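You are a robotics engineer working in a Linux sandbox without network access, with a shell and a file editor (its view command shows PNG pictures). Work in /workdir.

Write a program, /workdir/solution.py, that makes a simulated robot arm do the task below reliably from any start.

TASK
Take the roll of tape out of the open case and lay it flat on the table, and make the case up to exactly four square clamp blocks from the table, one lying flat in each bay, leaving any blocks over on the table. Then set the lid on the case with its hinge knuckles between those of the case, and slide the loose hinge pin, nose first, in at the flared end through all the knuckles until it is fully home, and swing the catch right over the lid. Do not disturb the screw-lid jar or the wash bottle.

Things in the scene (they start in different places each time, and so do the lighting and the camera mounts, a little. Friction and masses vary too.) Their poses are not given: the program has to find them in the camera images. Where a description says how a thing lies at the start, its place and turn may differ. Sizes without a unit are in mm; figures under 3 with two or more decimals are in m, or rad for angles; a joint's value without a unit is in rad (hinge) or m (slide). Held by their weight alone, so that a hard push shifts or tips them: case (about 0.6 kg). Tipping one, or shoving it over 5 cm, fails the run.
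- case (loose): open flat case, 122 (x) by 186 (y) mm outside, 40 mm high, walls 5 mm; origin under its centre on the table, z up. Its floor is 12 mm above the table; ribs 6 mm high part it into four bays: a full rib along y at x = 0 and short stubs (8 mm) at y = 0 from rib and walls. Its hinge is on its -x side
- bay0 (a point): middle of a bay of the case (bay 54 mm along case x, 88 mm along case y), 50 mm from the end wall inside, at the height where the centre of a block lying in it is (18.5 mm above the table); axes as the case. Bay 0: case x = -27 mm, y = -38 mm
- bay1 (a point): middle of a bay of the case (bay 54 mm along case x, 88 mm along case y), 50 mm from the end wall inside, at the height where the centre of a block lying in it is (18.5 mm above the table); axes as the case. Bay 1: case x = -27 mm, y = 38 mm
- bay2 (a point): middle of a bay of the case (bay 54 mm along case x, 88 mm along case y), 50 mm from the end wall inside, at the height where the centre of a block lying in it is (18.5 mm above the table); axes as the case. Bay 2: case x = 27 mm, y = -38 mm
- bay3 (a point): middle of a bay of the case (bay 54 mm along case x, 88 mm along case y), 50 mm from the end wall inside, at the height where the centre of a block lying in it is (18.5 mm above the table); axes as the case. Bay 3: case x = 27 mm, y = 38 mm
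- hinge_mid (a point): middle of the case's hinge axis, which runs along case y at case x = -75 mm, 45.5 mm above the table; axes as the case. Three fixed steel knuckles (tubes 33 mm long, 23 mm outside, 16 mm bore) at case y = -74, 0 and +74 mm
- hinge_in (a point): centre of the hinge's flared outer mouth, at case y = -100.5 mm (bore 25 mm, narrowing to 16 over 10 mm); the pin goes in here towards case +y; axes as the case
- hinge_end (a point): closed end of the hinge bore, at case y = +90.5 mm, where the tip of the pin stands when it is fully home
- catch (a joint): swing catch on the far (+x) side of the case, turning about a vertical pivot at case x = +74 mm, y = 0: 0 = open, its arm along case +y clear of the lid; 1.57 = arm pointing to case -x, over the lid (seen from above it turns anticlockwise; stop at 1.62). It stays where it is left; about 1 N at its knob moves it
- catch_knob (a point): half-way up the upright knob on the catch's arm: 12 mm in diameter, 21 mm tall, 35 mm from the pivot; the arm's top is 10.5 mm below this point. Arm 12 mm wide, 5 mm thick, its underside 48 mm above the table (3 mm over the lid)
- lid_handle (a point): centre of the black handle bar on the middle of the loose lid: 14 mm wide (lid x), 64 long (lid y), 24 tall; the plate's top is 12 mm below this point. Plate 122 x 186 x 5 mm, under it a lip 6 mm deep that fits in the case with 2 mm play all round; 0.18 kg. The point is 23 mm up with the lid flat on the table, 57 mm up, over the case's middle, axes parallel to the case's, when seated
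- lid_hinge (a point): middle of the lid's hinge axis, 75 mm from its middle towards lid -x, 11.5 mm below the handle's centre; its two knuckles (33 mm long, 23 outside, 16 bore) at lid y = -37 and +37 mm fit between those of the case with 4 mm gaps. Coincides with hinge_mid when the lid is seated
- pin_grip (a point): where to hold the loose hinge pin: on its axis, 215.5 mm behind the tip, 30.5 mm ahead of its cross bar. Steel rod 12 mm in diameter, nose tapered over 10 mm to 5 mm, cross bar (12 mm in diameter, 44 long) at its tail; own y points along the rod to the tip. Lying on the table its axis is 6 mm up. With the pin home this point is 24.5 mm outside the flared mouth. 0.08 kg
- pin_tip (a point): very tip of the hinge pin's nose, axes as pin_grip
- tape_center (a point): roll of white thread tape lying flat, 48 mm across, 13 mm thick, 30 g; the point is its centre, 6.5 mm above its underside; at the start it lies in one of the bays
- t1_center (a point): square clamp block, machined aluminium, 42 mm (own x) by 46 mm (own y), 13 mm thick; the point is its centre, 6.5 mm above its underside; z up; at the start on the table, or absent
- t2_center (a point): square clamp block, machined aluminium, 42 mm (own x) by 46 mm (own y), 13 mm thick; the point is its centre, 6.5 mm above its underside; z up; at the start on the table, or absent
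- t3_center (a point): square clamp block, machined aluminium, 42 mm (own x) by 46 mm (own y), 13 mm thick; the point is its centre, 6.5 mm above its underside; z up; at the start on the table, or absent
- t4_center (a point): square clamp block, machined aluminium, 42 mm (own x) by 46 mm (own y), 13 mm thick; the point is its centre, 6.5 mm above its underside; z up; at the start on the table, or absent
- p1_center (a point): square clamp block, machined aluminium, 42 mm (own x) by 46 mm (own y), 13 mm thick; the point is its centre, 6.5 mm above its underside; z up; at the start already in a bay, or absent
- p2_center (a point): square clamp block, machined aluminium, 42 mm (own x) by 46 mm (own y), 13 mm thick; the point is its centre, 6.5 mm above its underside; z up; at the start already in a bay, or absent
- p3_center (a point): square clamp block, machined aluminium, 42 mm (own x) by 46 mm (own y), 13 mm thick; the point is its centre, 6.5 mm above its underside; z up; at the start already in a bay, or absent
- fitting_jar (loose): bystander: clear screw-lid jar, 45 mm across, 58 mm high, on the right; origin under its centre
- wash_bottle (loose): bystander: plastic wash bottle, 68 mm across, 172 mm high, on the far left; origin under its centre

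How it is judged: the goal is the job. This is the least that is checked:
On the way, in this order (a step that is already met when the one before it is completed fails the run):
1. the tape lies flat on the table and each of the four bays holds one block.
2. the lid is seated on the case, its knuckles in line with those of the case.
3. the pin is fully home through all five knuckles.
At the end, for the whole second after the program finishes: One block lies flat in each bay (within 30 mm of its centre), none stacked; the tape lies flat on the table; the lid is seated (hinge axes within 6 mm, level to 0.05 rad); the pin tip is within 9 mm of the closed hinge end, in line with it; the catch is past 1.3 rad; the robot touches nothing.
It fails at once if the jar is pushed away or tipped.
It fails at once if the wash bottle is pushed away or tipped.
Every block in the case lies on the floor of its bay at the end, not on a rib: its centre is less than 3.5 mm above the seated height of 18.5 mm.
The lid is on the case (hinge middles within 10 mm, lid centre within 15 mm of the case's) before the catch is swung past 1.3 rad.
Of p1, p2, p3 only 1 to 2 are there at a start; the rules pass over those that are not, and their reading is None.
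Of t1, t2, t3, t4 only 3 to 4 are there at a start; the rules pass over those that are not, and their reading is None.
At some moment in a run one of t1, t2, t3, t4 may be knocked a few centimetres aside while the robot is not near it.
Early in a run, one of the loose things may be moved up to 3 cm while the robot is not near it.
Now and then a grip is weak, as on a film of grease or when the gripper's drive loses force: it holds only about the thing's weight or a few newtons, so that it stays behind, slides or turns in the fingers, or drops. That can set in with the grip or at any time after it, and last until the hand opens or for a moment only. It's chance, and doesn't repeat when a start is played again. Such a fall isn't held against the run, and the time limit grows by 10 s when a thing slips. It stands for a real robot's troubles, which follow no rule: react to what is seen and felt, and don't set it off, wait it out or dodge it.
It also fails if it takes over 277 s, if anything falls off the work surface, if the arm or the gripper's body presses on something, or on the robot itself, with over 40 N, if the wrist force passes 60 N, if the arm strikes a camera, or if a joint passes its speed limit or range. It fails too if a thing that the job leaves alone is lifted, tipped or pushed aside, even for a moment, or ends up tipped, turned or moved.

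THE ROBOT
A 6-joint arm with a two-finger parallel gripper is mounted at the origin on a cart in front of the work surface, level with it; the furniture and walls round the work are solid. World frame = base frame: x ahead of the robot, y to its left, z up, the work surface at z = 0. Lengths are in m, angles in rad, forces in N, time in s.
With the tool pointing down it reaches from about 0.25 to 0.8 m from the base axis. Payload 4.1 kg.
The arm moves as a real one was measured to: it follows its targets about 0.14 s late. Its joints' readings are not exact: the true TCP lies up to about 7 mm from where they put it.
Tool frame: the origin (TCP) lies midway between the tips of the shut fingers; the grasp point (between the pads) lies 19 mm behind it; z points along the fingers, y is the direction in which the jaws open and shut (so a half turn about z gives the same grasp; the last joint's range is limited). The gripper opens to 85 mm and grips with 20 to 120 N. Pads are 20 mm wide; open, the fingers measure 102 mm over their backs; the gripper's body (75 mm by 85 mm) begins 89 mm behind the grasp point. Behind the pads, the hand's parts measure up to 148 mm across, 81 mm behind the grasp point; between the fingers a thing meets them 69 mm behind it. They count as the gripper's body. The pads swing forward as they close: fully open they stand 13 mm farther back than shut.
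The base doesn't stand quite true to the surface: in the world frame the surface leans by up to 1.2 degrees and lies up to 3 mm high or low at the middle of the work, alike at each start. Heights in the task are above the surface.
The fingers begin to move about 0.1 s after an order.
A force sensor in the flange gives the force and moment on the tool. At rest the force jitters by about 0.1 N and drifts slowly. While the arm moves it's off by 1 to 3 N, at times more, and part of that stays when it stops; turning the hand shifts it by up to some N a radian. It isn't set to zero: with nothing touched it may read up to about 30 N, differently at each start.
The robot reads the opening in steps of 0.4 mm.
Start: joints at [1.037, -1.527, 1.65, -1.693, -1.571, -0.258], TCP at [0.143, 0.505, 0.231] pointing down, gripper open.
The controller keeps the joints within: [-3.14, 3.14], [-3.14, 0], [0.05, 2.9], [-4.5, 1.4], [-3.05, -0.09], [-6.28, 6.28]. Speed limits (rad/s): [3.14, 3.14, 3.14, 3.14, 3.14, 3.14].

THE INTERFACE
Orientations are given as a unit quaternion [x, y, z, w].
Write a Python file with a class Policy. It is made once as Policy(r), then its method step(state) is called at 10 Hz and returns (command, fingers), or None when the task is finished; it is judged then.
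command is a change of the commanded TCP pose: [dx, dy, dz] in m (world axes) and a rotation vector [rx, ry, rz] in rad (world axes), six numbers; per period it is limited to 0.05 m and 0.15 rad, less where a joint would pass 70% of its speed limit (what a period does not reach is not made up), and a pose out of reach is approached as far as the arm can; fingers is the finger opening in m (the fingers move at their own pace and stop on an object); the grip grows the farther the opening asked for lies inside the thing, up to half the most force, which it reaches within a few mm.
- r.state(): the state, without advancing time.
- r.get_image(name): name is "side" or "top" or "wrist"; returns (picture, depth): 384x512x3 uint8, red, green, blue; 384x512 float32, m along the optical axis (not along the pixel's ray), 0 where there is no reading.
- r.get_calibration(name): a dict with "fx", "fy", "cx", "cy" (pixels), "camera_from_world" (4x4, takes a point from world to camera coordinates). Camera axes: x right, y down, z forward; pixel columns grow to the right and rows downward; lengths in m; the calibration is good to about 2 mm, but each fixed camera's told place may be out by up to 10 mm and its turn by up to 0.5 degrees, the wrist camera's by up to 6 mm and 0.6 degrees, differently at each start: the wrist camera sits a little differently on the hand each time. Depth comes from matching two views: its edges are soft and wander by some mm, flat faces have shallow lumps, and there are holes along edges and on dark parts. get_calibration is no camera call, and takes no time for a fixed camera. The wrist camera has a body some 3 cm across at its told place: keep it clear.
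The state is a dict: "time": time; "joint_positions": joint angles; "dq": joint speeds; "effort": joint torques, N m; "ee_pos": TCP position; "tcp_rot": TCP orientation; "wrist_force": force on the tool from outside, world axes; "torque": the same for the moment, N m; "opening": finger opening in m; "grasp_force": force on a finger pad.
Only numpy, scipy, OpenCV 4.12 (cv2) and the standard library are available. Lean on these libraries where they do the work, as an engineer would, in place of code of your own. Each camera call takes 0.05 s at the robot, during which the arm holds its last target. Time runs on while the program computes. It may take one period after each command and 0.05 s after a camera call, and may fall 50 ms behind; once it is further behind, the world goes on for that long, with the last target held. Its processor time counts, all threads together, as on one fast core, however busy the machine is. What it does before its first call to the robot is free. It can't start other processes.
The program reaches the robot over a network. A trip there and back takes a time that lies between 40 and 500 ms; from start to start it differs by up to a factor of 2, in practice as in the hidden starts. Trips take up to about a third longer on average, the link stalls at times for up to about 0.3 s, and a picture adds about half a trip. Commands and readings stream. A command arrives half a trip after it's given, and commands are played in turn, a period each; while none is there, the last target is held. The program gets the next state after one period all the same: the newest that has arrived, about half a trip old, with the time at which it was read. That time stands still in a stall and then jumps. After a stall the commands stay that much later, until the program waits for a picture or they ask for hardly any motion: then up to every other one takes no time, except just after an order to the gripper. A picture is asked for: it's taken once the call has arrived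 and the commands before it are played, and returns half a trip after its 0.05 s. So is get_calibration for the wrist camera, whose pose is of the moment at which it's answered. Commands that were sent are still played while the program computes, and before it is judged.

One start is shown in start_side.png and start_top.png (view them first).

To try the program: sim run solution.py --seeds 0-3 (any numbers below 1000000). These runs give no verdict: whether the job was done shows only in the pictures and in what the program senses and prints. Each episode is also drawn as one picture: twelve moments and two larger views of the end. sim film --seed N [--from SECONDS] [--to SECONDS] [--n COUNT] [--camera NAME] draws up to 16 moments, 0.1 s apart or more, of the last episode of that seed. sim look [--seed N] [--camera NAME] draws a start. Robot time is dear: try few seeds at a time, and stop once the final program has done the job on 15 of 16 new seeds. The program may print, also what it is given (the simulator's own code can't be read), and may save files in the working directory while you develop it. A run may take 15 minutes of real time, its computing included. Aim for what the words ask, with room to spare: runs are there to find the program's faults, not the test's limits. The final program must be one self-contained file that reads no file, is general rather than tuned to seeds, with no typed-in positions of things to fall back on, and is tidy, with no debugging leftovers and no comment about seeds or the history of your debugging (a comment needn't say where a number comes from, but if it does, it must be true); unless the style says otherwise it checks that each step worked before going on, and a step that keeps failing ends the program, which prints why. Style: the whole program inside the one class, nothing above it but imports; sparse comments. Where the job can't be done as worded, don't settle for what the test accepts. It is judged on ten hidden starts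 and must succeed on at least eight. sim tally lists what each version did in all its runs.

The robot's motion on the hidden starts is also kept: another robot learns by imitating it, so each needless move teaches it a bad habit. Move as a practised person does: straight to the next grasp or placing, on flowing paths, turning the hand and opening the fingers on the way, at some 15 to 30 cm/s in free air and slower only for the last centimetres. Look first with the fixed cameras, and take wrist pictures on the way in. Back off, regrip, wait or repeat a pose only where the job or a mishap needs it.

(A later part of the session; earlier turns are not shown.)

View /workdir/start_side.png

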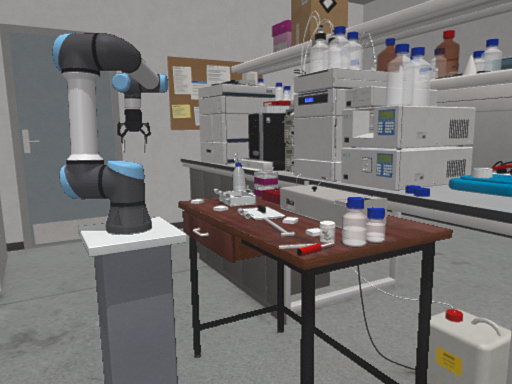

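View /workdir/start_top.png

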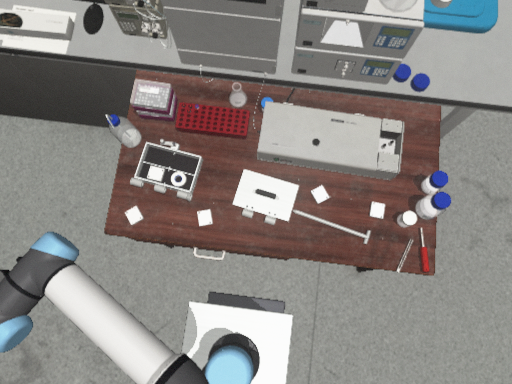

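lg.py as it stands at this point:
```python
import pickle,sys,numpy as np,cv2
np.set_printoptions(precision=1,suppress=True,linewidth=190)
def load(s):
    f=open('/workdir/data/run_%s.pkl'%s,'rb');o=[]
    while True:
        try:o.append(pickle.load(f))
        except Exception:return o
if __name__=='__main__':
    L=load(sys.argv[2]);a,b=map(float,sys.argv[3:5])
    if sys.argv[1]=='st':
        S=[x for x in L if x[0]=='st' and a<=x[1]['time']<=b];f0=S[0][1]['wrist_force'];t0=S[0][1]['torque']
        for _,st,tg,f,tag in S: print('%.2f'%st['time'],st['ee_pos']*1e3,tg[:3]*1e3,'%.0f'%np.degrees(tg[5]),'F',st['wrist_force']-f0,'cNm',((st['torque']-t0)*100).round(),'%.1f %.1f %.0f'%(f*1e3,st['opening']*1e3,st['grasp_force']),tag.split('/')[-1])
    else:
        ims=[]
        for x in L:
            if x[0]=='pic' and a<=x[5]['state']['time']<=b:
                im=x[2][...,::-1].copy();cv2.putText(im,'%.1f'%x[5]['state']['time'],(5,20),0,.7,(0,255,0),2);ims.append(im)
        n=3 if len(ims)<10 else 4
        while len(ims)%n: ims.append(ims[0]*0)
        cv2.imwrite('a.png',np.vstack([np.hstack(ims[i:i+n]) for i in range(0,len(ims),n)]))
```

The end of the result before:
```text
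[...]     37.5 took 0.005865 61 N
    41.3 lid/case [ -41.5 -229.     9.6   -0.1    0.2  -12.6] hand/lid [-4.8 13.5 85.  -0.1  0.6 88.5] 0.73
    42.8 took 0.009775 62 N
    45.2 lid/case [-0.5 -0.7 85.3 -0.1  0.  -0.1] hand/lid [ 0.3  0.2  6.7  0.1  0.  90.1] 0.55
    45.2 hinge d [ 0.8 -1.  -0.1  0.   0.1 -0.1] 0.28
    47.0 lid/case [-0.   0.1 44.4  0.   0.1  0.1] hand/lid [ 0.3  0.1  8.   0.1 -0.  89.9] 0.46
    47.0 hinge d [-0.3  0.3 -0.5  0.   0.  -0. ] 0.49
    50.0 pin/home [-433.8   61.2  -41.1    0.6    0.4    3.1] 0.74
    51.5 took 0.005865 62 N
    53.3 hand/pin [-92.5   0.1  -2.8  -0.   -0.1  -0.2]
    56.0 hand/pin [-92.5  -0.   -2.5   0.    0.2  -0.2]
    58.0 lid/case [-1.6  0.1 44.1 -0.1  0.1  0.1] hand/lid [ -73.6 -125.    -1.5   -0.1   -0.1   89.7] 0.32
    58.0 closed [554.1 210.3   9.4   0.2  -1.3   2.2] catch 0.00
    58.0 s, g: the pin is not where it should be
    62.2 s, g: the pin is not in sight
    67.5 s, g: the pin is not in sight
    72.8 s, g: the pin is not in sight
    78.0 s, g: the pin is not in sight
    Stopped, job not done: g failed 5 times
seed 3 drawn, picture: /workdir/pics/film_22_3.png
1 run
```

```bash
cd /workdir; python3 lg.py st 3 4.1 5.4;python3 lg.py st 3 31.5 33; python3 lg.py st 3 37.2 38.8;  python3 lg.py st 3 45.2 47; python3 lg.py st 3 50.8 58.2; python3 lg.py pic 3 17 59; cp a.png b.png
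```

View /workdir/b.png

```text
4.17 [527.3 245.4  28. ] [527.5 245.5  24. ] 2 F [0. 0. 0.] cNm [0. 0. 0.] 32.0 63.0 0 take
4.28 [527.4 245.5  24.9] [527.5 245.5  24.5] 2 F [-0.2 -0.4  0.3] cNm [-0.  0. -2.] 32.0 63.0 0 take
4.37 [527.4 245.5  24. ] [527.5 245.5  24.5] 2 F [-1.1 -0.7  0.4] cNm [ 0.  1. -2.] 32.0 62.6 0 take
4.47 [527.5 245.5  24.1] [527.5 245.5  24.5] 2 F [-1.6  1.7  1.6] cNm [16.  7. -2.] 32.0 46.9 1 take
4.58 [528.  245.6  25. ] [527.5 245.5  24.5] 2 F [-0.5 -0.1  5.6] cNm [  6. -21.   0.] 32.0 42.2 61 take
4.67 [527.9 245.6  25. ] [527.5 245.5  26. ] 2 F [-0.3 -0.5  4.7] cNm [ 12. -32.  -3.] 32.0 42.2 61 follow
4.78 [527.6 245.5  24.7] [527.5 245.5  31.7] 2 F [-1.5 -0.5 -0.4] cNm [-1.  3.  0.] 32.0 46.5 8 follow
4.87 [527.4 245.5  24.7] [527.5 245.5  43.2] 2 F [-1.2  0.1  0.2] cNm [-1.  2. -0.] 32.0 47.3 1 follow
4.97 [527.4 245.5  26.7] [527.4 246.8  58.3] 2 F [-1.6 -0.1 -0.7] cNm [ 1.  3. -0.] 32.0 46.9 2 follow
5.08 [527.3 245.4  32.4] [526.9 252.8  71.9] 2 F [ 1.  -1.3 -0.6] cNm [ 2.  1. -2.] 32.0 46.1 2 follow
5.17 [527.4 245.7  43. ] [526.9 252.8  73.3] 2 F [-0.5 -1.5 -1.1] cNm [-2.  2. -1.] 32.0 32.1 0 
5.27 [527.5 247.4  55.4] [526.7 252.8  78.9] 2 F [ 0.3 -1.4 -1.2] cNm [-6.  3. -1.] 32.0 32.1 0 
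5.38 [527.4 251.3  67.9] [526.5 252.7  90.1] 2 F [-0.1 -0.3  1. ] cNm [ 5.  0. -1.] 32.0 32.1 0 
31.50 [411.5 288.2  10.8] [411.7 288.2  10.5] -9 F [0. 0. 0.] cNm [0. 0. 0.] 32.0 63.0 0 take
31.60 [411.6 288.2   9.9] [411.7 288.2  10.5] -9 F [-0.2 -0.6  0.1] cNm [ 0. -1.  1.] 32.0 60.6 0 take
31.70 [411.6 288.2  10.1] [411.7 288.2  10.5] -9 F [-0.6  3.   1.9] cNm [52.  8.  1.] 32.0 45.7 1 take
31.80 [412.2 288.4  11. ] [411.7 288.2  10.5] -9 F [ 1.2 -0.2  5.3] cNm [  8. -35.   1.] 32.0 41.4 61 take
31.90 [412.2 288.4  11. ] [411.7 288.2  11.9] -9 F [ 0.9 -0.1  5.2] cNm [  8. -31.   2.] 32.0 41.4 61 follow
31.99 [412.2 288.4  11. ] [411.7 288.2  17.5] -9 F [ 1.1 -0.3  5. ] cNm [ 10. -33.   2.] 32.0 41.4 61 follow
32.10 [411.9 288.3  11.1] [411.7 288.2  28.7] -9 F [-0.3 -1.  -0.7] cNm [-0. -2.  0.] 32.0 41.4 61 follow
32.20 [411.5 288.2  12.7] [411.7 288.2  44. ] -9 F [-0.7 -0.3 -1.9] cNm [-0.  0. -0.] 32.0 41.4 61 follow
32.29 [411.5 288.1  17.5] [412.8 288.   60.3] -9 F [ 0.2 -0.4 -1.9] cNm [-1.  1. -0.] 32.0 41.4 61 follow
32.40 [411.5 288.2  28.6] [418.5 286.8  74.3] -8 F [-0.9 -1.2 -2. ] cNm [1. 1. 1.] 32.0 41.4 61 follow
32.50 [412.  288.2  42.7] [431.7 284.   83.7] -7 F [ 0.2 -2.1 -2.1] cNm [1. 2. 0.] 32.0 45.4 7 follow
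32.60 [413.9 287.9  58.1] [452.2 279.7  87.9] -6 F [-0.1 -2.6 -0.8] cNm [1. 5. 0.] 32.0 45.7 5 follow
32.69 [419.3 286.8  70.6] [476.7 274.6  88.8] -4 F [ 1.  -0.2  0.1] cNm [ 3. 11.  1.] 32.0 39.9 65 follow
32.80 [432.6 284.2  81.3] [502.2 269.2  88.9] -3 F [-2.2  0.5  0.2] cNm [ 3. 11.  1.] 32.0 39.9 65 follow
32.89 [449.8 280.7  86.2] [526.9 264.1  90.6] -1 F [-1.4 -0.2 -1.9] cNm [3. 9. 2.] 32.0 39.9 65 follow
33.00 [474.7 275.4  88.5] [548.8 259.5  94.7] 0 F [-1.6 -1.8 -0.9] cNm [2. 4. 2.] 32.0 39.9 65 follow
37.29 [618.4 247.2  72.7] [618.4 247.2  72.7] -7 F [0. 0. 0.] cNm [0. 0. 0.] 0.0 15.2 0 take
37.40 [618.6 247.2  73. ] [618.4 247.2  72.7] -7 F [-1.2 -0.3  3. ] cNm [-9. 23. -1.] 0.0 5.9 61 take
37.50 [618.6 247.2  73. ] [618.7 247.3  72.7] -7 F [-1.1 -0.3  2.8] cNm [-8. 24. -0.] 0.0 5.9 61 swing_catch
37.60 [618.6 247.2  73. ] [619.9 247.5  72.7] -9 F [-1.2 -0.4  3.1] cNm [-8. 25. -3.] 0.0 5.9 61 swing_catch
37.70 [618.6 247.2  73. ] [621.9 247.9  72.8] -13 F [-1.1 -0.7  2.7] cNm [-9. 28. -2.] 0.0 5.9 61 swing_catch
37.80 [619.  247.3  73. ] [623.9 248.2  72.8] -16 F [-1.7 -0.   3.3] cNm [-1. 29. -1.] 0.0 5.9 61 swing_catch
37.90 [620.1 247.6  73. ] [625.1 248.4  72.8] -18 F [-1.5  0.5  2.3] cNm [13. 38. -0.] 0.0 5.9 61 swing_catch
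37.99 [621.6 247.9  73. ] [625.4 248.4  72.9] -18 F [-1.3  0.5  2.4] cNm [19. 37. -0.] 0.0 5.9 61 swing_catch
38.10 [623.6 248.3  73.1] [625.4 248.4  72.9] -18 F [-2.   0.3  2.1] cNm [17. 33.  1.] 23.9 5.9 61 release
38.20 [624.8 248.4  73.1] [625.4 248.4  72.9] -18 F [-1.8 -0.9  2.9] cNm [ 6. 29. -0.] 23.9 5.9 61 release
38.30 [625.3 248.4  73.1] [625.4 248.4  72.9] -18 F [-1.4 -1.   0.4] cNm [-3. 21.  0.] 23.9 7.4 45 release
38.40 [625.3 248.4  72.9] [625.3 248.4  74.2] -18 F [-0.9 -0.8 -1.1] cNm [-1.  2. -0.] 23.9 21.9 0 swing_catch
38.50 [625.4 248.4  72.9] [625.2 248.4  79.8] -18 F [-0.8 -0.9 -0.9] cNm [-1.  1. -0.] 23.9 23.9 0 swing_catch
38.60 [625.3 248.4  73.1] [624.9 248.3  90.9] -18 F [-0.8 -0.9 -0.9] cNm [-2.  3.  0.] 23.9 23.9 0 swing_catch
38.69 [625.2 248.4  74.7] [624.6 248.2 104.8] -18 F [-0.4 -0.4 -0.9] cNm [-1.  3. -0.] 23.9 23.9 0 swing_catch
38.80 [625.  248.3  80.5] [624.3 248.2 115.9] -18 F [-1.6 -0.9 -1.2] cNm [-1.  2. -1.] 23.9 23.9 0 swing_catch
45.26 [553.  210.3 101.6] [553.6 210.1  98.9] 92 F [0. 0. 0.] cNm [0. 0. 0.] 2.0 9.8 61 seat_lid
45.37 [553.  210.3 101.5] [554.1 209.8  93.2] 92 F [0.1 0.4 0.1] cNm [ 0.  0. -0.] 2.0 9.8 61 seat_lid
45.47 [553.2 210.2 100.6] [554.6 209.7  85. ] 92 F [-0.2  0.5  0.9] cNm [ 2.  1. -1.] 2.0 9.8 61 seat_lid
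45.57 [553.6 210.1  97.9] [554.9 209.7  77.1] 92 F [-0.1 -0.2  0.8] cNm [ 0.  1. -0.] 2.0 9.8 61 seat_lid
45.67 [554.1 209.9  92.3] [555.1 209.7  71.8] 92 F [-0.2 -0.2  1.8] cNm [ 1. -0. -1.] 2.0 9.8 61 seat_lid
45.77 [554.5 209.7  84.9] [555.1 209.7  68.9] 92 F [ 0.7 -0.6  1.3] cNm [ 0. -2. -2.] 2.0 9.8 61 seat_lid
45.86 [554.7 209.7  78.2] [555.2 209.7  66.9] 92 F [-0.1 -0.   0.9] cNm [ 1. -0. -1.] 2.0 9.8 61 seat_lid
45.97 [554.9 209.7  72.5] [555.2 209.7  65.2] 92 F [-0.2  0.6 -0.2] cNm [-1. -1. -0.] 2.0 9.8 61 seat_lid
46.07 [554.9 209.7  69.1] [555.2 209.7  64. ] 92 F [-0.6  0.7  0.5] cNm [ 1. -0. -1.] 2.0 9.8 61 seat_lid
46.17 [555.  209.7  66.9] [555.3 209.7  63.4] 92 F [-0.5  0.8 -0.1] cNm [ 0.  1. -1.] 2.0 9.8 61 seat_lid
46.27 [555.1 209.7  65.2] [555.3 209.7  63.2] 92 F [-0.3  0.4  0.6] cNm [ 1. -1. -1.] 2.0 9.8 61 seat_lid
46.37 [555.1 209.7  64. ] [555.3 209.7  63.2] 92 F [0.1 1.1 0.5] cNm [ 0.  1. -0.] 31.8 9.8 61 release
46.47 [555.1 209.7  63.3] [555.3 209.7  63.2] 92 F [0.4 0.3 0.5] cNm [-1. -1.  0.] 31.8 9.8 61 release
46.56 [555.1 209.7  63.1] [555.3 209.7  63.2] 92 F [0.1 0.6 0.2] cNm [ 1. -2. -1.] 31.8 11.3 41 release
46.66 [555.2 209.7  63.2] [555.3 209.7  64.7] 92 F [0.1 0.2 2.7] cNm [0. 1. 1.] 31.8 25.8 0 follow
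50.87 [ 446.2 -353.1   14.3] [ 446.4 -353.2    5.6] 95 F [0. 0. 0.] cNm [0. 0. 0.] 30.0 30.1 0 lower
50.97 [ 446.3 -353.1    9.1] [ 446.4 -353.2    5.6] 95 F [1.  0.6 1. ] cNm [-0. -1. -2.] 0.0 30.1 0 take
51.07 [ 446.3 -353.1    6.7] [ 446.4 -353.2    5.6] 95 F [1.  0.5 1.8] cNm [ 0. -2. -1.] 0.0 30.1 0 take
51.17 [ 446.4 -353.1    5.8] [ 446.4 -353.2    5.6] 95 F [0.5 0.3 1.5] cNm [ 0. -3. -0.] 0.0 27.8 0 take
51.27 [ 446.4 -353.2    5.6] [ 446.4 -353.2    5.6] 95 F [0.9 0.4 1.2] cNm [ 0.  0. -0.] 0.0 12.9 0 take
51.37 [ 446.6 -353.3    5.9] [ 446.4 -353.2    5.6] 95 F [0.5 1.  5.6] cNm [20.  9. -0.] 0.0 5.9 62 take
51.47 [ 446.6 -353.3    5.9] [ 446.4 -353.2    7.1] 95 F [0.6 1.  5.8] cNm [22.  9. -0.] 0.0 5.9 62 follow
51.57 [ 446.6 -353.3    5.9] [ 446.4 -353.2   12.9] 95 F [0.5 1.2 5.5] cNm [22.  9. -1.] 0.0 5.9 62 follow
51.66 [ 446.4 -353.2    6. ] [ 446.7 -351.7   23.8] 95 F [0.5 0.4 0.2] cNm [-1. -2. -2.] 0.0 5.9 61 follow
51.77 [ 446.3 -353.     8.1] [ 448.  -345.3   35.7] 95 F [ 1.3  0.7 -0.4] cNm [-6. -2. -0.] 0.0 5.9 61 follow
51.86 [ 446.3 -352.7   13.5] [ 450.9 -330.6   43.8] 95 F [ 1.5  0.4 -0.2] cNm [-8. -2. -0.] 0.0 5.9 61 follow
51.96 [ 446.8 -350.7   23.1] [ 455.3 -308.5   46.9] 95 F [ 0.7 -1.4 -0.3] cNm [-13.   2.  -0.] 0.0 5.9 61 follow
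52.07 [ 448.5 -343.1   34.5] [ 460.5 -282.3   47.5] 94 F [-0.3 -0.8 -0.8] cNm [-18.  -0.  -0.] 0.0 5.9 61 follow
52.16 [ 451.2 -330.2   41.7] [ 465.9 -255.4   47.5] 94 F [ 0.3 -0.6  1. ] cNm [-17.   2.  -1.] 0.0 5.9 61 follow
52.27 [ 455.9 -307.6   45.9] [ 471.2 -228.5   47.5] 94 F [ 0.7 -1.   0.4] cNm [-15.   0.  -1.] 0.0 5.9 61 follow
52.37 [ 460.9 -282.5   47.1] [ 476.6 -201.5   47.5] 93 F [-1.7 -0.4 -0.8] cNm [-9. -1.  0.] 0.0 5.9 61 follow
52.46 [ 465.8 -258.3   47.4] [ 482.  -174.6   47.7] 93 F [-0.6 -0.8 -0.5] cNm [-9.  0. -1.] 0.0 5.9 61 follow
52.57 [ 471.6 -229.2   47.5] [ 486.9 -149.9   48.1] 93 F [1.  1.9 0. ] cNm [-8. -2. -1.] 0.0 5.9 61 follow
52.67 [ 477.  -202.3   47.6] [ 490.5 -132.    48.4] 92 F [ 1.8  1.2 -0.4] cNm [-9. -1. -2.] 0.0 5.9 61 follow
52.77 [ 482.2 -176.    47.8] [ 492.3 -123.    48.6] 92 F [ 2.1 -0.4  1.2] cNm [-7. -2.  0.] 0.0 5.9 61 follow
52.87 [ 486.6 -153.3   48.1] [ 492.7 -120.7   48.6] 92 F [ 1.1 -0.1 -0.1] cNm [-1. -2. -2.] 0.0 5.9 61 follow
52.97 [ 489.9 -136.2   48.4] [ 492.7 -120.7   48.6] 92 F [1.2 1.8 0.4] cNm [ 6. -3. -1.] 0.0 5.9 61 look
53.07 [ 491.7 -126.1   48.5] [ 492.7 -120.7   48.6] 92 F [ 1.2  1.  -0.5] cNm [ 3. -3. -2.] 0.0 5.9 61 look
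53.17 [ 492.4 -122.1   48.6] [ 492.7 -120.3   48.7] 92 F [-0.1  0.   0.3] cNm [-4. -0. -1.] 0.0 5.9 61 push_pin
53.44 [ 492.7 -120.7   48.6] [ 492.6 -118.7   48.9] 92 F [0.9 0.1 0.1] cNm [-7.  0. -1.] 0.0 5.9 61 push_pin
53.54 [ 492.7 -120.6   48.6] [ 492.4 -115.7   49.3] 92 F [0.8 0.1 0. ] cNm [-9. -0. -0.] 0.0 5.9 61 push_pin
53.64 [ 492.6 -120.    48.7] [ 492.2 -111.8   49.5] 92 F [ 0.9 -0.2  0.4] cNm [-9.  0. -1.] 0.0 5.9 61 push_pin
53.74 [ 492.5 -118.3   48.9] [ 492.1 -107.9   49.6] 92 F [ 1.3 -0.6  0.2] cNm [-12.   1.  -1.] 0.0 5.9 61 push_pin
53.84 [ 492.4 -115.5   49.2] [ 491.9 -104.    49.6] 92 F [ 0.8 -0.3 -0.6] cNm [-12.   1.   0.] 0.0 5.9 61 push_pin
53.94 [ 492.2 -111.8   49.4] [ 491.8 -100.1   49.7] 92 F [ 1.3 -0.   0.3] cNm [-7. -1.  0.] 0.0 5.9 61 push_pin
54.04 [ 492.  -108.    49.5] [491.6 -96.2  49.7] 92 F [ 0.1 -0.3 -0.5] cNm [-7.  0. -2.] 0.0 5.9 61 push_pin
54.14 [ 491.9 -104.1   49.6] [491.4 -91.8  49.7] 92 F [ 0.7 -0.1  0.5] cNm [-9.  1. -1.] 0.0 5.9 61 push_pin
54.24 [ 491.7 -100.2   49.6] [491.2 -86.2  49.7] 92 F [ 0.5 -0.6  0.6] cNm [-8. -1. -1.] 0.0 5.9 61 push_pin
54.34 [491.6 -96.2  49.6] [490.9 -79.   49.8] 92 F [1.  0.5 0.1] cNm [-15.  10.   5.] 0.0 5.9 61 push_pin
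54.44 [491.3 -91.6  49.6] [490.6 -70.6  49.8] 92 F [ 0.4 -0.6 -1.2] cNm [-31.  27.  18.] 0.0 5.9 61 push_pin
54.53 [491.1 -86.4  49.6] [490.3 -61.9  49.8] 92 F [-0.9 -1.  -1.2] cNm [-22.  36.  22.] 0.0 5.9 61 push_pin
54.63 [490.8 -79.4  49.6] [490.  -53.2  49.9] 92 F [-0.7 -0.2 -0.4] cNm [-23.  33.  21.] 0.0 5.9 61 push_pin
54.74 [490.5 -70.7  49.7] [489.6 -44.4  49.9] 92 F [ 0.5  0.7 -0.9] cNm [-19.  26.  17.] 0.0 5.9 61 push_pin
54.84 [490.2 -62.1  49.7] [489.3 -35.7  50. ] 92 F [ 0.1 -0.9  0.5] cNm [-18.  28.  16.] 0.0 5.9 61 push_pin
54.94 [489.9 -53.4  49.8] [488.9 -27.   50. ] 92 F [ 0.9 -1.1  0. ] cNm [-19.  27.  16.] 0.0 5.9 61 push_pin
55.04 [489.5 -44.7  49.8] [488.6 -18.3  50.1] 92 F [-0.3 -0.   0.1] cNm [-18.  28.  15.] 0.0 5.9 61 push_pin
55.14 [489.2 -36.   49.9] [488.3  -9.5  50.1] 92 F [ 0.2 -0.6 -0.9] cNm [-18.  28.  13.] 0.0 5.9 61 push_pin
55.23 [488.9 -28.   49.9] [487.9  -0.8  50.1] 92 F [-0.2 -0.5 -0.2] cNm [-17.  27.  13.] 0.0 5.9 61 push_pin
55.34 [488.5 -18.5  49.9] [487.6   7.2  50.2] 92 F [ 0.1 -0.3  1. ] cNm [-16.  27.  11.] 0.0 5.9 61 push_pin
55.44 [488.2  -9.8  50. ] [487.4  13.   50.2] 92 F [-0.6  0.6  0.3] cNm [-16.  26.  11.] 0.0 5.9 61 push_pin
55.54 [487.8  -1.2  50. ] [487.3  15.9  50.2] 92 F [-0.1  0.1 -0.3] cNm [-15.  24.  10.] 0.0 5.9 61 push_pin
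55.64 [487.5   6.4  50.1] [487.3  16.7  50.2] 92 F [ 0.6 -0.  -0.4] cNm [-12.  22.   7.] 0.0 5.9 61 push_pin
55.74 [487.3  12.   50.1] [487.3  16.7  50.2] 92 F [ 0.4 -0.2 -0.7] cNm [-11.  19.   7.] 0.0 5.9 61 look
55.83 [487.2  14.9  50.1] [487.2  17.3  50.2] 92 F [ 0.   0.6 -0.3] cNm [-10.  17.   6.] 0.0 5.9 61 push_pin
56.10 [487.1  16.6  50.1] [487.1  20.   50.3] 92 F [ 0.4 -0.3 -0.2] cNm [-13.  17.   5.] 0.0 5.9 61 push_pin
56.20 [487.1  16.8  50.1] [486.9  25.5  50.3] 92 F [ 0.2 -0.2 -0.5] cNm [-14.  18.   7.] 0.0 5.9 61 push_pin
56.30 [487.1  17.9  50.1] [486.7  32.9  50.4] 92 F [ 0.1 -0.5 -0.3] cNm [-16.  19.   7.] 0.0 5.9 61 push_pin
56.40 [487.   20.8  50.2] [486.4  41.1  50.5] 92 F [ 0.6 -0.7  0.4] cNm [-17.  17.   8.] 0.0 5.9 61 push_pin
56.50 [486.8  26.   50.2] [486.1  49.2  50.6] 92 F [ 0.3 -0.2  0. ] cNm [-15.  15.   9.] 0.0 5.9 61 push_pin
56.60 [486.6  32.7  50.3] [485.8  57.4  50.7] 92 F [0.5 1.2 0.1] cNm [-13.  11.   5.] 0.0 5.9 61 push_pin
56.70 [486.4  40.3  50.4] [485.5  65.1  50.8] 92 F [ 0.8 -0.4  0.1] cNm [-11.  10.   5.] 0.0 5.9 61 push_pin
56.79 [486.1  47.7  50.5] [485.3  71.5  50.8] 92 F [ 1.  -0.7 -0.5] cNm [-10.   8.   3.] 0.0 5.9 61 push_pin
56.90 [485.8  56.4  50.6] [485.1  76.1  50.9] 92 F [ 0.2  0.2 -0.6] cNm [-8.  6.  3.] 0.0 5.9 61 push_pin
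57.00 [485.5  63.9  50.7] [485.   79.1  50.9] 92 F [ 0.4 -0.6  0.2] cNm [-8. 12.  7.] 0.0 5.9 61 push_pin
57.10 [485.3  70.3  50.8] [484.9  81.   50.9] 92 F [ 1.  -0.7 -0.4] cNm [-7.  6.  3.] 0.0 5.9 61 push_pin
57.19 [485.1  74.8  50.8] [484.9  81.9  50.9] 92 F [ 0.  -0.2  0.7] cNm [-6.  5.  3.] 0.0 5.9 61 push_pin
57.30 [485.   78.4  50.8] [484.9  82.1  50.9] 92 F [ 1.1  0.7 -0.7] cNm [-6.  4.  3.] 0.0 5.9 61 push_pin
57.40 [484.9  80.4  50.8] [484.9  82.1  50.9] 92 F [ 0.5  0.  -0.2] cNm [-6.  5.  1.] 45.9 5.9 61 release
57.49 [484.8  81.5  50.8] [484.9  82.1  50.9] 92 F [ 0.9 -0.3  0.1] cNm [-6.  2.  3.] 45.9 5.9 61 release
57.59 [484.8  81.9  50.9] [484.9  82.1  50.9] 92 F [0.8 0.1 0.3] cNm [-8.  9.  5.] 45.9 6.6 56 release
57.70 [484.9  82.1  50.9] [484.9  82.1  50.9] 92 F [ 1.4 -0.2  1. ] cNm [-1. -2. -1.] 45.9 21.9 0 release
57.80 [484.9  82.1  50.9] [484.9  82.1  52.4] 92 F [ 1.1 -0.2  1.2] cNm [-1. -1. -2.] 45.9 36.8 0 
58.07 [484.9  82.1  50.9] [484.7  82.1  58.2] 92 F [ 1.2 -0.2  1.1] cNm [-0. -1. -1.] 45.9 45.7 0 
58.16 [484.8  82.1  51.2] [484.5  82.   69.8] 92 F [0.8 0.1 1.2] cNm [-1. -1. -1.] 45.9 45.7 0
```

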